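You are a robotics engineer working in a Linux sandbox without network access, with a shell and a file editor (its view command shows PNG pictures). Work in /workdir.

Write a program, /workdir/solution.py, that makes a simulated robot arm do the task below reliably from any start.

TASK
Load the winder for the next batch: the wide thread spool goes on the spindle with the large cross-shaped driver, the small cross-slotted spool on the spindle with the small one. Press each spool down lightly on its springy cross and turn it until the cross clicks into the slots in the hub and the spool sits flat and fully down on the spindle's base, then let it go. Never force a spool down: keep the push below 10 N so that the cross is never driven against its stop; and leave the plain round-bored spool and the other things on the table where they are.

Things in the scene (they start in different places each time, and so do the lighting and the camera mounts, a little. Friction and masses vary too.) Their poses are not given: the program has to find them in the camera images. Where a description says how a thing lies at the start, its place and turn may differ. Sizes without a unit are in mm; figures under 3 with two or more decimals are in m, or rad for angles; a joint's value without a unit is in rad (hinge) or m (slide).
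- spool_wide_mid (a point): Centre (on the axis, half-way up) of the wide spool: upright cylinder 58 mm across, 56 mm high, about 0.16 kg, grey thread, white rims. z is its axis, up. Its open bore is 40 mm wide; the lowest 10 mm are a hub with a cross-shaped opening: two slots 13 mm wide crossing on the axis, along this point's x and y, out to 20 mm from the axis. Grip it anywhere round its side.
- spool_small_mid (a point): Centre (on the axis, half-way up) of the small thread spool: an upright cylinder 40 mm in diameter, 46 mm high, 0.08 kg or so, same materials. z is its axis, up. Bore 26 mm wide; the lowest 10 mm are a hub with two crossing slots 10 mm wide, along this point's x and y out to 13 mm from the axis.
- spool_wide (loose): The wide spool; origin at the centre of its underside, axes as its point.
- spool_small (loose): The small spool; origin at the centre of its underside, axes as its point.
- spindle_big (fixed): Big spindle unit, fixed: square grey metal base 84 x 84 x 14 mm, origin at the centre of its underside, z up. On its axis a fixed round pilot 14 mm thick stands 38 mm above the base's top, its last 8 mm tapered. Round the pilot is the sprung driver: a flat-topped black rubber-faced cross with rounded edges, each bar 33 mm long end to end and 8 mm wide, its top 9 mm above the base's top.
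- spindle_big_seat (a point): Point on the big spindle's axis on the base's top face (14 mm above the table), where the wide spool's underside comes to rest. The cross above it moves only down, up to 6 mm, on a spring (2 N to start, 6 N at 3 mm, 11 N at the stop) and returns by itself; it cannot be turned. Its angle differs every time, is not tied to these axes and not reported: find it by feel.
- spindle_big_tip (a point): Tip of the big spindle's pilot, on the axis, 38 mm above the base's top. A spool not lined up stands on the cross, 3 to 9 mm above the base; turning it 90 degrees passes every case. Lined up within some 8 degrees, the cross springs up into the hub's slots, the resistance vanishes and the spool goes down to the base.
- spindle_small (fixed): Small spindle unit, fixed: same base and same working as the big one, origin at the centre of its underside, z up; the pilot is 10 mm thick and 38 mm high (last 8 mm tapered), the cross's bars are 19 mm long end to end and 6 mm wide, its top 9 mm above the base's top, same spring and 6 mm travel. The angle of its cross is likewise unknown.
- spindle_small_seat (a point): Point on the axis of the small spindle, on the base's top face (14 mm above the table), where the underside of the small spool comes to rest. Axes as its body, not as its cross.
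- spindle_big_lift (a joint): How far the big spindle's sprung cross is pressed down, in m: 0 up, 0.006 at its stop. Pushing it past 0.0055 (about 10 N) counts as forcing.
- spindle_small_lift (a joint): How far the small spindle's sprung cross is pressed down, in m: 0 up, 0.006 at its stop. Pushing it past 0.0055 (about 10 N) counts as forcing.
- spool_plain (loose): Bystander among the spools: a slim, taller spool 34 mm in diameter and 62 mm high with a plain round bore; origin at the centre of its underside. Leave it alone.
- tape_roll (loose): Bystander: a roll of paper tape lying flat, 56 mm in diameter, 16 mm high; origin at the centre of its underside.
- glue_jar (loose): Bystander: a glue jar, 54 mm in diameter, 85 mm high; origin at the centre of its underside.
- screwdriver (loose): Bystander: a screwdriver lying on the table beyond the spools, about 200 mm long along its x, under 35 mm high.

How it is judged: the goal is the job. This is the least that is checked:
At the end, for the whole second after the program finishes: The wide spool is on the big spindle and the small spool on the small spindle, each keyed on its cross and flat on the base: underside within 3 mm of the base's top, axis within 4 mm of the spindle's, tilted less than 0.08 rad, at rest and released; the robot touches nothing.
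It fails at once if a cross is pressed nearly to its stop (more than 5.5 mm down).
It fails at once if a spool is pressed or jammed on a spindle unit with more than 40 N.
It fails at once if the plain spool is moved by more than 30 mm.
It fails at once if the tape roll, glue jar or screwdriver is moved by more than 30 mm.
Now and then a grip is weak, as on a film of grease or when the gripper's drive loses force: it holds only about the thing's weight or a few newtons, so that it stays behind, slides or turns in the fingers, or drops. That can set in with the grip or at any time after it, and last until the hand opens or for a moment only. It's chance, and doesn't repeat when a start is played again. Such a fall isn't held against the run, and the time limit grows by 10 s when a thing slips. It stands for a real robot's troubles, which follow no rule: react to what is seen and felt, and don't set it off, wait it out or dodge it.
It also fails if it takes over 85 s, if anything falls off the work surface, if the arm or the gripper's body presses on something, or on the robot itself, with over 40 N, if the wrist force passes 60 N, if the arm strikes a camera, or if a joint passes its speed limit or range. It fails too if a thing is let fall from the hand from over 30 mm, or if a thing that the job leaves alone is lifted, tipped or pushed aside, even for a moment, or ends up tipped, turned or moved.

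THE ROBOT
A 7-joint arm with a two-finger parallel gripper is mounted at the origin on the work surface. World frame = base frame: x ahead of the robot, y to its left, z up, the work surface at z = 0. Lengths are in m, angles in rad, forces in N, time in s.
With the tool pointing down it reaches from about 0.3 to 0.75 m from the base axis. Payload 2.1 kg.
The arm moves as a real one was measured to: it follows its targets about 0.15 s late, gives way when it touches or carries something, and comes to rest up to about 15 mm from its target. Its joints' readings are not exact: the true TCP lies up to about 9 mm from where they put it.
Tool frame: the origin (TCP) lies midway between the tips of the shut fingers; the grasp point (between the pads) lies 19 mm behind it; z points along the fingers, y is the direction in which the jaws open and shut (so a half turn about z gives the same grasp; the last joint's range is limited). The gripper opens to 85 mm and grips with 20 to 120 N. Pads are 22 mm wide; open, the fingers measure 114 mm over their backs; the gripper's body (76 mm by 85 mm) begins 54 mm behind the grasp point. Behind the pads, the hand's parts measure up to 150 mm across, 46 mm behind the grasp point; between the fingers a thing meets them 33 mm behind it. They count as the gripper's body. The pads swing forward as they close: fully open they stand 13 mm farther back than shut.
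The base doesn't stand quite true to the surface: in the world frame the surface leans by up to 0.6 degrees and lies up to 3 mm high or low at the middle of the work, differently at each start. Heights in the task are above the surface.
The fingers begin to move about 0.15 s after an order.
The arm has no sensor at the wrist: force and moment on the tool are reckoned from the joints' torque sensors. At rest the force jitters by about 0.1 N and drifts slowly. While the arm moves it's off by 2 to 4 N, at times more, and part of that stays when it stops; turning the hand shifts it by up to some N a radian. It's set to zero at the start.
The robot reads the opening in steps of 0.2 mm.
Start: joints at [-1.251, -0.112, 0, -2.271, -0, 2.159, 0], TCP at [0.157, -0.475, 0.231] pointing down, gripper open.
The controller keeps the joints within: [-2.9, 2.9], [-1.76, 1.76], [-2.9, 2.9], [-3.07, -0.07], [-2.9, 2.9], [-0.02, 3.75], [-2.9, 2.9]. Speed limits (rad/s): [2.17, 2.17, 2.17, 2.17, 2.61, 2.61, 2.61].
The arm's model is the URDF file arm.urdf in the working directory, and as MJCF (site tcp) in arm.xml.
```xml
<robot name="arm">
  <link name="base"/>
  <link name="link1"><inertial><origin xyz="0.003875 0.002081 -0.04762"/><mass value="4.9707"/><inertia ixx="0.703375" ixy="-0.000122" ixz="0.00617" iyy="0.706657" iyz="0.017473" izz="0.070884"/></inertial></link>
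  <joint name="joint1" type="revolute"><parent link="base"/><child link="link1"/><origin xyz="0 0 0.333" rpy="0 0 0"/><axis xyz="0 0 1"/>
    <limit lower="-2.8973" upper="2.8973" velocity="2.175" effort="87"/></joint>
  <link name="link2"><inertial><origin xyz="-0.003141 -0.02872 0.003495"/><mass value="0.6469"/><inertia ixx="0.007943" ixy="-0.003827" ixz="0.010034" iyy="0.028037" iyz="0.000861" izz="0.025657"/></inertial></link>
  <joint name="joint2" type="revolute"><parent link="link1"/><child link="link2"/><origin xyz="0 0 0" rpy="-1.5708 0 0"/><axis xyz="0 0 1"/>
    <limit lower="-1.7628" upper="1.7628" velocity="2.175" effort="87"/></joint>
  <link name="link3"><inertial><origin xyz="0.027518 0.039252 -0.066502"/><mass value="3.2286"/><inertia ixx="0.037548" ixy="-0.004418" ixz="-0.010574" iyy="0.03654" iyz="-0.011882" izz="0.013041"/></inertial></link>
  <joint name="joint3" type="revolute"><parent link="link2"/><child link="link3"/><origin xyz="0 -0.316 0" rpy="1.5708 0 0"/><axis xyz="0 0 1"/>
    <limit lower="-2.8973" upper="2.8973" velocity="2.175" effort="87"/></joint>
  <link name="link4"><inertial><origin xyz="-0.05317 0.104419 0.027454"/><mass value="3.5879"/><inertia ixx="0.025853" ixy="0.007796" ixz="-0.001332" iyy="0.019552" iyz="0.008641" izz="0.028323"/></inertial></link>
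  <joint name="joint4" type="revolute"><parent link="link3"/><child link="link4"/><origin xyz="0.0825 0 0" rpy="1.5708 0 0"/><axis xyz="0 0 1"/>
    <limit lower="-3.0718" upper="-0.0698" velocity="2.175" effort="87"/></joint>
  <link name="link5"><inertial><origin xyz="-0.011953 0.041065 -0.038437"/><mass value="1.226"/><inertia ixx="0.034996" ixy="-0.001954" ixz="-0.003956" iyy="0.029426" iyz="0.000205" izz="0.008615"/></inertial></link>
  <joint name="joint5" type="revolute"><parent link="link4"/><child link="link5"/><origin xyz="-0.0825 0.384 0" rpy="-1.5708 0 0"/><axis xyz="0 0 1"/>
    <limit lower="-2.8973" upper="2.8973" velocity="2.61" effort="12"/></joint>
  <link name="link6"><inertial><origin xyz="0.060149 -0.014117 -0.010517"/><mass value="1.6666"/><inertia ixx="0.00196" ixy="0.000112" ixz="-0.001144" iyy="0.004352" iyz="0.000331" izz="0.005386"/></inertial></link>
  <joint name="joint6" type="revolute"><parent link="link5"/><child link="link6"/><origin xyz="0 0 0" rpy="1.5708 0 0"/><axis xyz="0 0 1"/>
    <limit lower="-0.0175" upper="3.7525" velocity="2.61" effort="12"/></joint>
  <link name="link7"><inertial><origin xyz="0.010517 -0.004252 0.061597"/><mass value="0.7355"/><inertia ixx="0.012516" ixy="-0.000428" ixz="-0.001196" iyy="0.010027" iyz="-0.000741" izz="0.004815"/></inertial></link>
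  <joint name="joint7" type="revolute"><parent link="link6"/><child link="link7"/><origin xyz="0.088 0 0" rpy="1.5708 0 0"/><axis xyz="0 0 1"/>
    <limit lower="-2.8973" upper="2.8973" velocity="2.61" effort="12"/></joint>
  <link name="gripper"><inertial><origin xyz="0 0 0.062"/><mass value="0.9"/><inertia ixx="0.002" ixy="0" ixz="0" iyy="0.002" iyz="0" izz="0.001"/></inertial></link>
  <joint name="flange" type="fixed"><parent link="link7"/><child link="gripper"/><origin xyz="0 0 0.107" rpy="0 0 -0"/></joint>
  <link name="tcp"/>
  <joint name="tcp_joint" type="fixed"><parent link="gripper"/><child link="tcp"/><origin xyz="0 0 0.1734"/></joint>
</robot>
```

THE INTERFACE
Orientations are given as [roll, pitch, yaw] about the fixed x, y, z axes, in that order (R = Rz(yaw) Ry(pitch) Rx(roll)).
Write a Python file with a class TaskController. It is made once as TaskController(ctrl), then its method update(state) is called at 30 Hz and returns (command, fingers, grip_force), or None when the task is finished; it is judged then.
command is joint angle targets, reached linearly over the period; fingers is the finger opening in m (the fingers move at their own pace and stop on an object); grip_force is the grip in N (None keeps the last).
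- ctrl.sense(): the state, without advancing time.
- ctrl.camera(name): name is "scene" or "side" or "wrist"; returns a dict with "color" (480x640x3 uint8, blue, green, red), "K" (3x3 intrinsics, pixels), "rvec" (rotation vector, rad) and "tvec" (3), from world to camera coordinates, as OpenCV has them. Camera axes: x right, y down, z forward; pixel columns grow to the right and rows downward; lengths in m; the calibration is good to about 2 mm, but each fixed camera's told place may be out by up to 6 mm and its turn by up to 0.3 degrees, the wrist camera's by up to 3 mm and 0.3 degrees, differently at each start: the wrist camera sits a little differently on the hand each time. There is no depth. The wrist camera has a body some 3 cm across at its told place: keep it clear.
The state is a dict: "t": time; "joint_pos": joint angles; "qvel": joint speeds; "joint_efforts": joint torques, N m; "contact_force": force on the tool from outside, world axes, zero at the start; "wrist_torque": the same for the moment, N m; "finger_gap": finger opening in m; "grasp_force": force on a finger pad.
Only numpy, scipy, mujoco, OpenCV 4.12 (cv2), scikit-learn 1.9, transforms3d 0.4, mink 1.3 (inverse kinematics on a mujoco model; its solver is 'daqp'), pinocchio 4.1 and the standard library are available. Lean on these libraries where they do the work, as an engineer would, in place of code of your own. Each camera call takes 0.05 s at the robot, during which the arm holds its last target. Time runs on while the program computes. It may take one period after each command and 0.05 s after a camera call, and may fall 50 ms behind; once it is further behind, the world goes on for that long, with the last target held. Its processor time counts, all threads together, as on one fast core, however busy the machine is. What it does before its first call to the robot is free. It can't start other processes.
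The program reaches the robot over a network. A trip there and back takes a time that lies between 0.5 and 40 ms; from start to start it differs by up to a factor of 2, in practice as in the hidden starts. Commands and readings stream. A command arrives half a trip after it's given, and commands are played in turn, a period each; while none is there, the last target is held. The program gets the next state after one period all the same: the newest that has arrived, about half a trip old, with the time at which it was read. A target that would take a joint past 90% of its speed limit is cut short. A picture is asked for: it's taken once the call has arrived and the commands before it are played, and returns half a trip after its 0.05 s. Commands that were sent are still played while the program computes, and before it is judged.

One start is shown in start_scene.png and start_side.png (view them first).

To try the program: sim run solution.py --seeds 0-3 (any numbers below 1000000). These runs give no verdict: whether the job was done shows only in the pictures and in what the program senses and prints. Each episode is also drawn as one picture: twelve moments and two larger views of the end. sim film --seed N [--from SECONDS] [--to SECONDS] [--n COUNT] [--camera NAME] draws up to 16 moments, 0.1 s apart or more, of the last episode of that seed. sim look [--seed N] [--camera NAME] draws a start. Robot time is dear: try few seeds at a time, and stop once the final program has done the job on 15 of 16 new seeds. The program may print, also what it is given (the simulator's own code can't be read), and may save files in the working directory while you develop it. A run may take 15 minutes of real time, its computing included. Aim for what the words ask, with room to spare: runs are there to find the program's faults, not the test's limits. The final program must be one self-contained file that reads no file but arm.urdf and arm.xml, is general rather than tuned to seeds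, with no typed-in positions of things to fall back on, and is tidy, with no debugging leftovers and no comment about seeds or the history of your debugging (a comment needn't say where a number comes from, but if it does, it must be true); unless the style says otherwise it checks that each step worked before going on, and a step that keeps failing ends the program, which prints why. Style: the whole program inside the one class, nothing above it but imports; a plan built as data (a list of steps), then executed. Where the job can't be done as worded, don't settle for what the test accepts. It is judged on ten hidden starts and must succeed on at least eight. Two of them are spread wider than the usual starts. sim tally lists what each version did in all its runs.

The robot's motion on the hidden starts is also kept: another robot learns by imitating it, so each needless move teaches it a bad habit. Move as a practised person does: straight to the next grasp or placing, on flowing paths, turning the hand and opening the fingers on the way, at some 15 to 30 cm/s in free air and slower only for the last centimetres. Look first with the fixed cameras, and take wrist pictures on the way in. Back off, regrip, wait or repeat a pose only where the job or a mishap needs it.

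View /workdir/start_scene.png

View /workdir/start_side.png

```bash
cd /workdir; ls -la; cat arm.xml; sim --help; nproc
```

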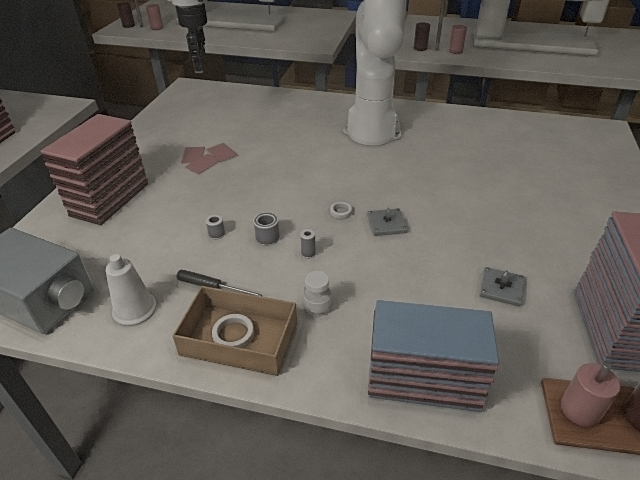

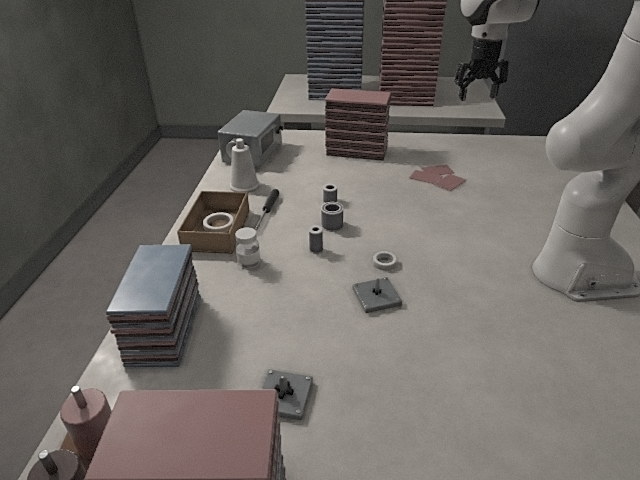

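```text
total 852
drwxr-xr-x  3 agent agent   4096 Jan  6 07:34 .
drwxr-xr-x 23 root  root    4096 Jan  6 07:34 ..
-rw-r--r--  1 agent agent   3563 Jan  1  1970 arm.urdf
-rw-r--r--  1 agent agent   2534 Jan  1  1970 arm.xml
drwxr-xr-x  2 agent agent   4096 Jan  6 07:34 pics
-rw-r--r--  1 agent agent 416992 Jan  1  1970 start_scene.png
-rw-r--r--  1 agent agent 430401 Jan  1  1970 start_side.png
<mujoco model="arm">
  <compiler angle="radian" eulerseq="XYZ"/>
  <worldbody>
    <body name="link1" pos="0 0 0.333" euler="0 0 0">
      <joint name="joint1" axis="0 0 1" range="-2.8973 2.8973" armature="0.178"/>
      <inertial pos="0.003875 0.002081 -0.04762" mass="4.9707" fullinertia="0.703375 0.706657 0.070884 -0.000122 0.00617 0.017473"/>
      <body name="link2" pos="0 0 0" euler="-1.5708 0 0">
        <joint name="joint2" axis="0 0 1" range="-1.7628 1.7628" armature="0.224"/>
        <inertial pos="-0.003141 -0.02872 0.003495" mass="0.6469" fullinertia="0.007943 0.028037 0.025657 -0.003827 0.010034 0.000861"/>
        <body name="link3" pos="0 -0.316 0" euler="1.5708 0 0">
          <joint name="joint3" axis="0 0 1" range="-2.8973 2.8973" armature="0.163"/>
          <inertial pos="0.027518 0.039252 -0.066502" mass="3.2286" fullinertia="0.037548 0.03654 0.013041 -0.004418 -0.010574 -0.011882"/>
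          <body name="link4" pos="0.0825 0 0" euler="1.5708 0 0">
            <joint name="joint4" axis="0 0 1" range="-3.0718 -0.0698" armature="0.0147"/>
            <inertial pos="-0.05317 0.104419 0.027454" mass="3.5879" fullinertia="0.025853 0.019552 0.028323 0.007796 -0.001332 0.008641"/>
            <body name="link5" pos="-0.0825 0.384 0" euler="-1.5708 0 0">
              <joint name="joint5" axis="0 0 1" range="-2.8973 2.8973" armature="0.0793"/>
              <inertial pos="-0.011953 0.041065 -0.038437" mass="1.226" fullinertia="0.034996 0.029426 0.008615 -0.001954 -0.003956 0.000205"/>
              <body name="link6" pos="0 0 0" euler="1.5708 0 0">
                <joint name="joint6" axis="0 0 1" range="-0.0175 3.7525" armature="0.0414"/>
                <inertial pos="0.060149 -0.014117 -0.010517" mass="1.6666" fullinertia="0.00196 0.004352 0.005386 0.000112 -0.001144 0.000331"/>
                <body name="link7" pos="0.088 0 0" euler="1.5708 0 0">
                  <joint name="joint7" axis="0 0 1" range="-2.8973 2.8973" armature="0.0268"/>
                  <inertial pos="0.010517 -0.004252 0.061597" mass="0.7355" fullinertia="0.012516 0.010027 0.004815 -0.000428 -0.001196 -0.000741"/>
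                  <body name="gripper" pos="0 0 0.107" euler="0 0 -0">
                    <inertial pos="0 0 0.062" mass="0.9" diaginertia="0.002 0.002 0.001"/>
                    <site name="tcp" pos="0 0 0.1734"/>
                  </body>
                </body>
              </body>
            </body>
          </body>
        </body>
      </body>
    </body>
  </worldbody>
</mujoco>usage: sim [-h] {run,look,film,tally} ...

positional arguments:
  {run,look,film,tally}

options:
  -h, --help            show this help message and exit
4
```

```bash
cd /workdir; for c in run look film tally; do sim $c --help; done; sim look --seed 1; sim look --seed 2 --camera wrist; ls pics; which python python3; python3 -c "import cv2,mujoco,mink;print(cv2.__version__,mujoco.__version__)"
```

```text
usage: sim run [-h] [--seeds SEEDS] [--film] program

positional arguments:
  program

options:
  -h, --help     show this help message and exit
  --seeds SEEDS
  --film
usage: sim look [-h] [--seed SEED] [--camera CAMERA]

options:
  -h, --help       show this help message and exit
  --seed SEED
  --camera CAMERA
usage: sim film [-h] [--seed SEED] [--from START] [--to STOP] [--n N]
                [--camera CAMERA]

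options:
  -h, --help       show this help message and exit
  --seed SEED
  --from START
  --to STOP
  --n N
  --camera CAMERA
usage: sim tally [-h] [program]

positional arguments:
  program

options:
  -h, --help  show this help message and exit
picture: /workdir/pics/look_1.png
picture: /workdir/pics/look_2.png
look_1.png
look_2.png
/bin/python
/bin/python3
4.12.0 3.10.0
```

View /workdir/pics/look_1.png

View /workdir/pics/look_2.png

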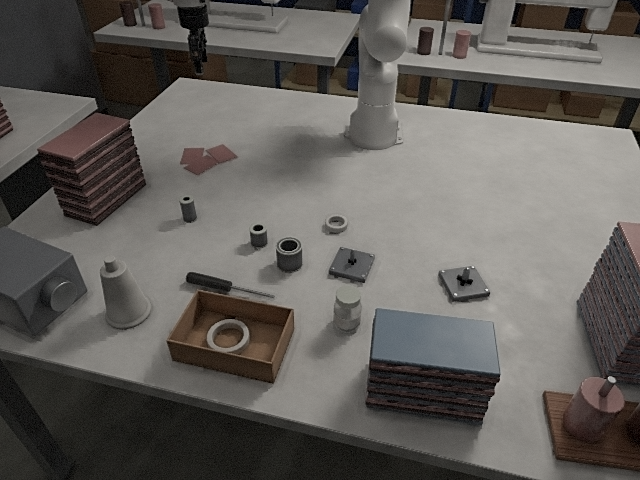

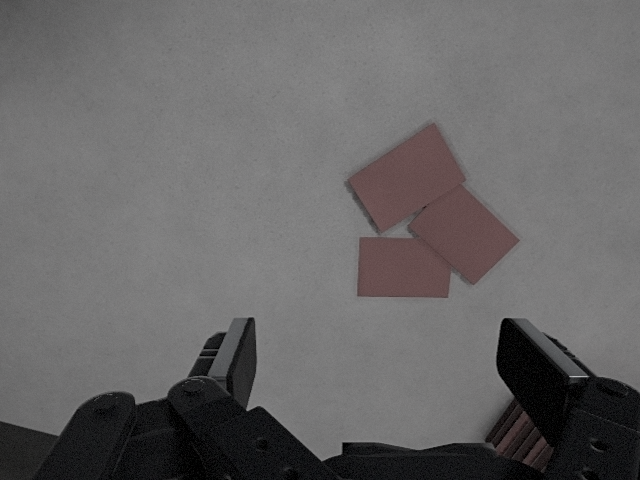

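```bash
cd /workdir; mkdir -p dev data; cat > dev/cap.py <<'E'
import numpy as np, pickle, glob
class TaskController:
    def __init__(s, ctrl):
        d={n:ctrl.camera(n) for n in ("scene","side","wrist")}
        d['state']=ctrl.sense()
        k=len(glob.glob('/workdir/data/cap_*.pkl'))
        import time,os
        pickle.dump(d,open('data/cap_%d.pkl'%int(d['scene']['color'].astype(int).sum()),'wb'))
        print(int(d['scene']['color'].astype(int).sum()), d['state'])
        for n in ("scene","side","wrist"): print(n,d[n]['K'].ravel(),d[n]['rvec'],d[n]['tvec'])
    def update(s,st): return None
E
time sim run dev/cap.py --seeds 0-1; ls data pics
```

```text
seed 0: ran (1.5 s)
  peaks (forces smoothed over 0.04 s; joint_speed as a share of its limit): {'wrist_N': 0.08, 'joint_speed': 0.0}
  printed:
    88029888 {'t': 0.1917, 'joint_pos': array([-1.25099976e+00, -1.11816723e-01, -7.68640401e-07, -2.27198343e+00,
           -7.69642265e-07,  2.15920466e+00,  1.00117562e-06]), 'qvel': array([-7.68909618e-04, -8.37427303e-05, -5.66141779e-04,  1.38479199e-03,
           -1.60671023e-03,  1.58028198e-03, -5.15817085e-04]), 'joint_efforts': array([-2.05579041e-02, -2.60149497e+01, -1.46870027e-01,  2.26727428e+01,
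            5.90105320e-01,  2.49187565e+00,  9.57713066e-03]), 'contact_force': array([ 0.01820882, -0.02073589,  0.07421929]), 'wrist_torque': array([-0.00927071, -0.00013283, -0.0047257 ]), 'grasp_force': 0.0, 'finger_gap': 0.085444}
    scene [502.79294906   0.         321.67867501   0.         502.79294906
     234.6316418    0.           0.           1.        ] [ 1.48132511  1.98905203 -0.88614822] [ 0.18502896 -0.2994405   1.5925093 ]
    side [490.27433186   0.         325.77835622   0.         490.27433186
     233.69692431   0.           0.           1.        ] [ 0.1685688  -2.7298316   1.46419799] [0.55794375 0.1204274  1.09196979]
    wrist [410.27782525   0.         319.78727605   0.         410.27782525
     244.58982068   0.           0.           1.        ] [-2.82741958 -0.45657342 -0.06396972] [ 0.019289   -0.51501696  0.24024091]
seed 1: ran (1.51 s)
  peaks (forces smoothed over 0.04 s; joint_speed as a share of its limit): {'wrist_N': 0.06, 'joint_speed': 0.0}
  printed:
    87400359 {'t': 0.2, 'joint_pos': array([-1.25099933e+00, -1.11818929e-01, -3.43967730e-07, -2.27198546e+00,
            7.01876987e-07,  2.15920475e+00,  6.10703403e-07]), 'qvel': array([ 3.50990352e-04,  1.38604439e-04, -1.60298116e-04,  2.63501284e-05,
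           -4.52551737e-04,  1.57904524e-03,  6.00130710e-04]), 'joint_efforts': array([ 2.37767642e-01, -2.61433676e+01,  1.26019368e-01,  2.27124677e+01,
            5.90619688e-01,  2.51115441e+00,  1.03258452e-02]), 'contact_force': array([-0.07313327, -0.03812857, -0.04947652]), 'wrist_torque': array([ 0.00377844, -0.00088336, -0.00042801]), 'grasp_force': 0.0, 'finger_gap': 0.085444}
    scene [502.79294906   0.         321.67867501   0.         502.79294906
     234.6316418    0.           0.           1.        ] [ 1.49835051  1.94004598 -0.89729198] [ 0.15989999 -0.30383168  1.57537796]
    side [490.27433186   0.         325.77835622   0.         490.27433186
     233.69692431   0.           0.           1.        ] [ 0.11097925 -2.72607657  1.45489967] [0.55989062 0.09179385 1.11547569]
    wrist [410.27782525   0.         319.78727605   0.         410.27782525
     244.58982068   0.           0.           1.        ] [-2.82742122 -0.45657327 -0.06396908] [ 0.01928953 -0.51501552  0.24024059]
2 run
data:
cap_87400359.pkl
cap_88029888.pkl

pics:
look_1.png
look_2.png

real	0m4.619s
user	0m0.032s
sys	0m0.004s
```

```bash
cd /workdir; cat > dev/cap.py <<'E'
import numpy as np, pickle, glob
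class TaskController:
    def __init__(s, ctrl):
        d={n:ctrl.camera(n) for n in ("scene","side","wrist")}
        d['state']=ctrl.sense()
        k=len(glob.glob('data/c_*.pkl'))
        pickle.dump(d,open('data/cap_%d.pkl'%int(d['scene']['color'].astype(int).sum()),'wb'))
        print(int(d['scene']['color'].astype(int).sum()))
    def update(s,st): return None
E
sim run dev/cap.py --seeds 2-11 > /tmp/o; python - <<'E'
import re,os
t=open('/tmp/o').read()
for s,k in re.findall(r'seed (\d+):.*?printed:\s+(\d+)',t,re.S)+[('0','88029888'),('1','87400359')]:
    os.rename(f'data/cap_{k}.pkl',f'data/c_{s}.pkl')
import pickle,cv2,numpy as np
for cam in ('scene','side'):
    ims=[pickle.load(open(f'data/c_{i}.pkl','rb'))[cam]['color'] for i in range(12)]
    cv2.imwrite(f'pics/all_{cam}.png',np.vstack([np.hstack(ims[i:i+3]) for i in range(0,12,3)]))
d=pickle.load(open('data/c_0.pkl','rb'))
import mujoco
m=mujoco.MjModel.from_xml_path('arm.xml');D=mujoco.MjData(m);D.qpos[:]=d['state']['joint_pos'];mujoco.mj_kinematics(m,D)
Rt=D.site_xmat[0].reshape(3,3);pt=D.site_xpos[0];print(Rt,pt)
for c in ('scene','side','wrist'):
    R=cv2.Rodrigues(d[c]['rvec'])[0];p=-R.T@d[c]['tvec'];print(c,p)
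print(Rt.T@(p-pt),Rt.T@R.T)
E
```

View /workdir/pics/all_scene.png

View /workdir/pics/all_side.png

```text
[[ 3.14372813e-01 -9.49299556e-01 -2.96039849e-04]
 [-9.49299115e-01 -3.14372952e-01  9.15396920e-04]
 [-9.62052811e-04 -6.74553847e-06 -9.99999537e-01]] [ 0.15704139 -0.47419932  0.23088752]
scene [1.39108702 0.20344477 0.82672445]
side [0.46976801 0.90191384 0.69575244]
wrist [ 0.11663393 -0.41268633  0.37338553]
[-0.07123433  0.01901979 -0.14242967] [[-3.55568352e-04  9.60681098e-01  2.77653925e-01]
 [-9.99999883e-01 -4.32528772e-04  2.15930336e-04]
 [ 3.27533503e-04 -2.77653816e-01  9.60681139e-01]]
```

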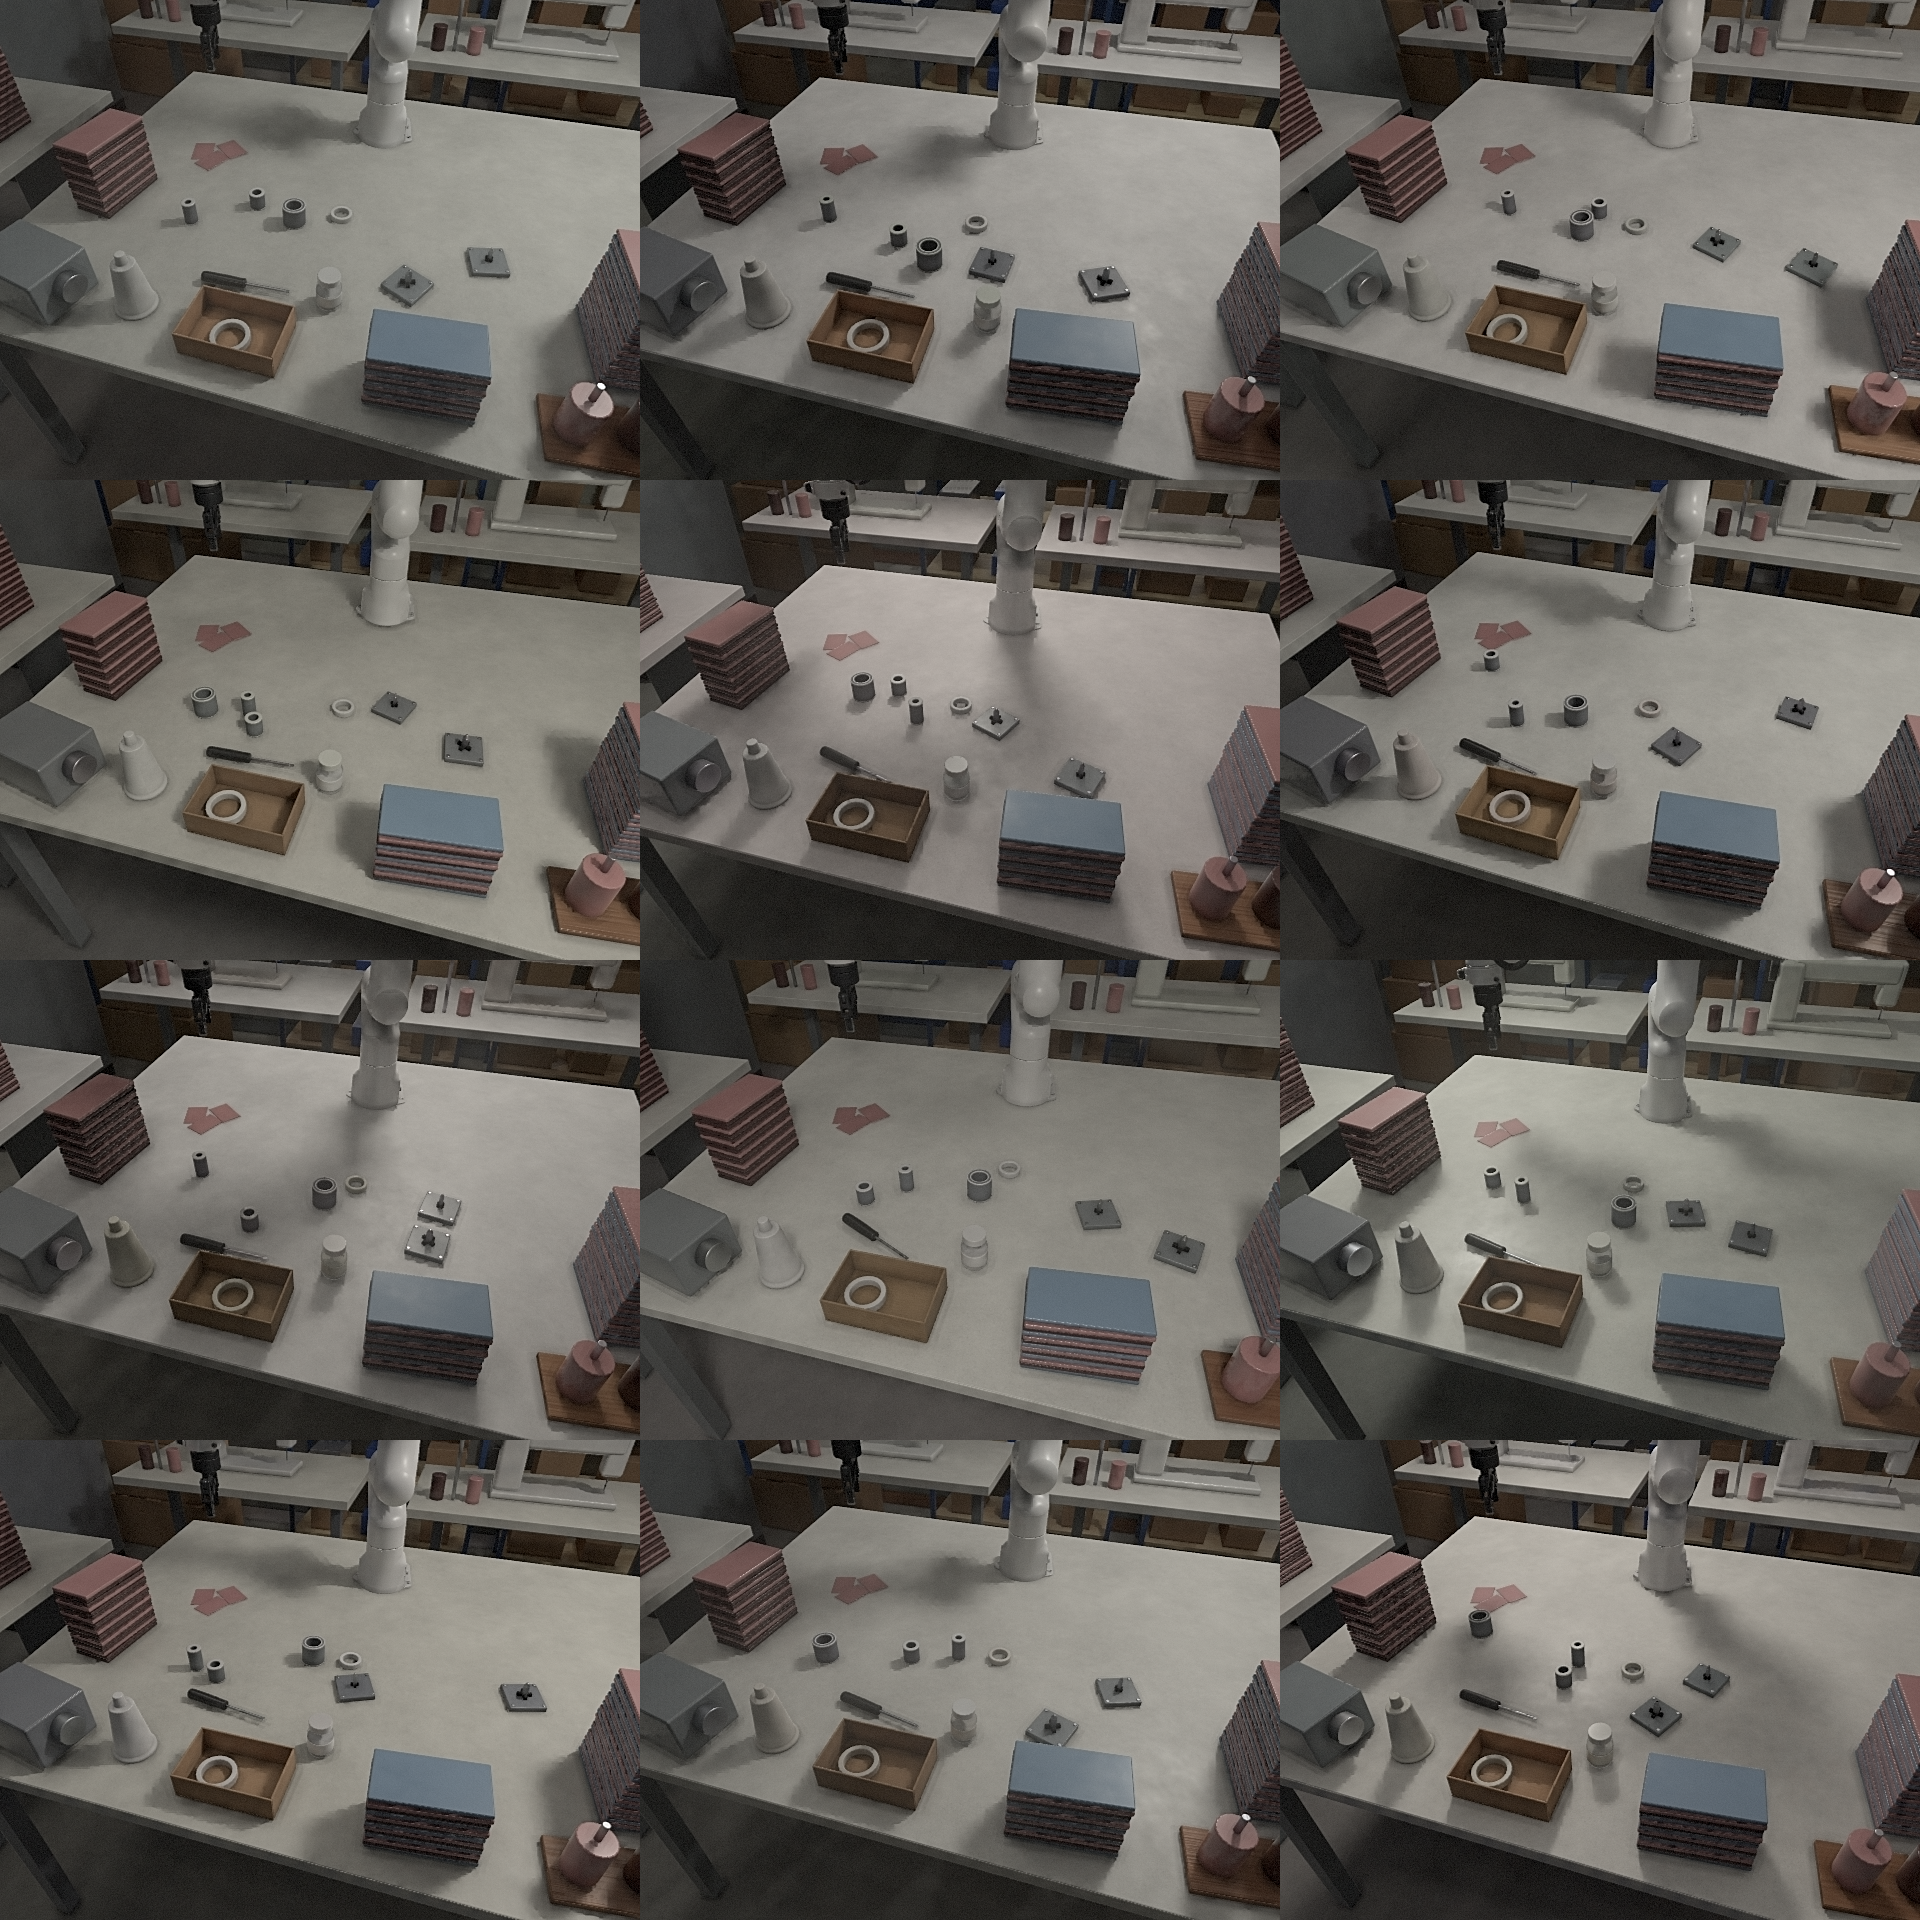

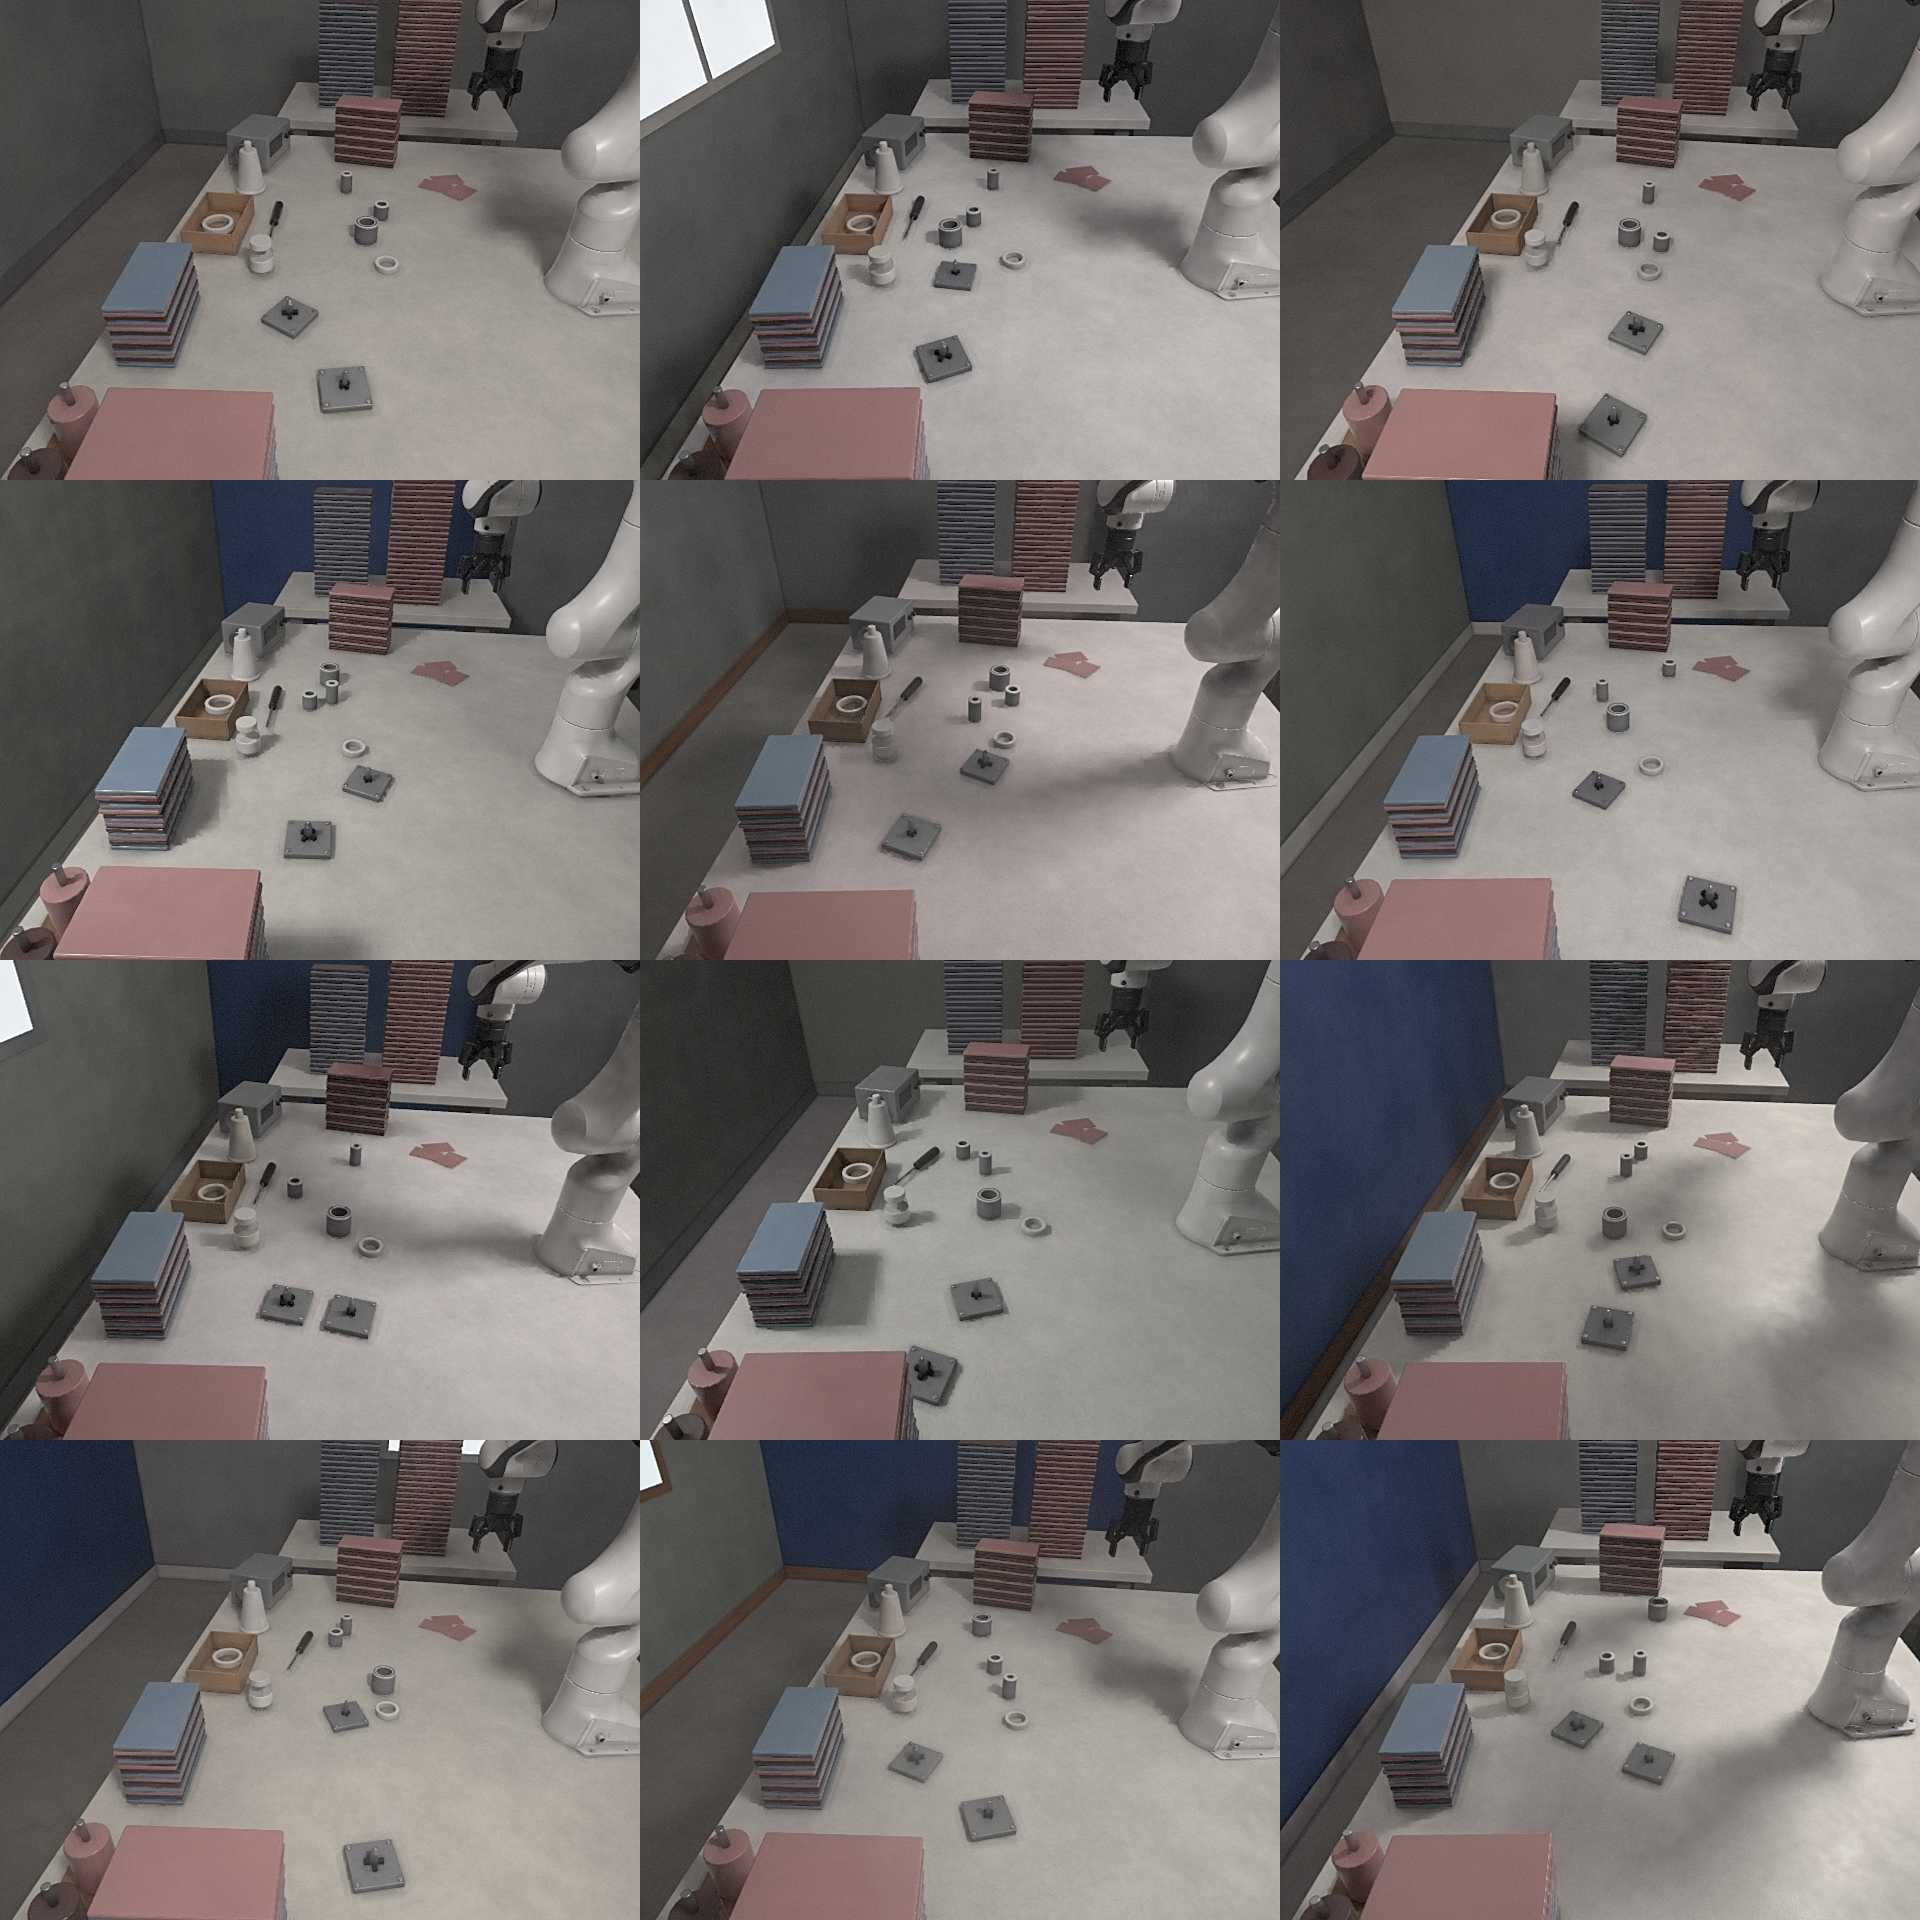

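```bash
cd /workdir; cat > dev/u.py <<'E'
import pickle,cv2,numpy as np
def load(i): return pickle.load(open(f'/workdir/data/c_{i}.pkl','rb'))
def proj(c,P):
    R=cv2.Rodrigues(c['rvec'])[0];X=(np.asarray(P)@R.T+c['tvec'])@c['K'].T;return X[...,:2]/X[...,2:]
def rect(c,z,x0=.1,x1=.95,y0=-.6,y1=.7,s=.001):
    X,Y=np.meshgrid(np.arange(x0,x1,s),np.arange(y0,y1,s),indexing='ij')
    uv=proj(c,np.stack([X,Y,X*0+z],-1)).astype(np.float32)
    return cv2.remap(c['color'],uv[...,0],uv[...,1],cv2.INTER_CUBIC)
E
cd dev; python - <<'E'
from u import *
ims=[]
for i in (0,6):
  d=load(i); r=[rect(d[c],0.0) for c in('scene','side')]
  for im in r:
    for k in range(0,1300,100): cv2.line(im,(k,0),(k,850),(0,255,0),1); cv2.putText(im,'%.1f'%(k/1000-.6),(k,12),0,.5,(0,255,255))
    for k in range(0,850,100): cv2.line(im,(0,k),(1300,k),(0,255,0),1); cv2.putText(im,'%.1f'%(k/1000+.1),(0,k),0,.5,(0,255,255))
  ims.append(np.vstack(r))
cv2.imwrite('../pics/a.png',cv2.resize(np.hstack(ims),None,fx=.75,fy=.75))
cv2.imwrite('../pics/b.png',np.vstack([cv2.resize(load(i)['scene']['color'][185:315,170:530],None,fx=4,fy=4,interpolation=cv2.INTER_CUBIC) for i in (3,6,8)]))
E
```

View /workdir/pics/a.png

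View /workdir/pics/b.png

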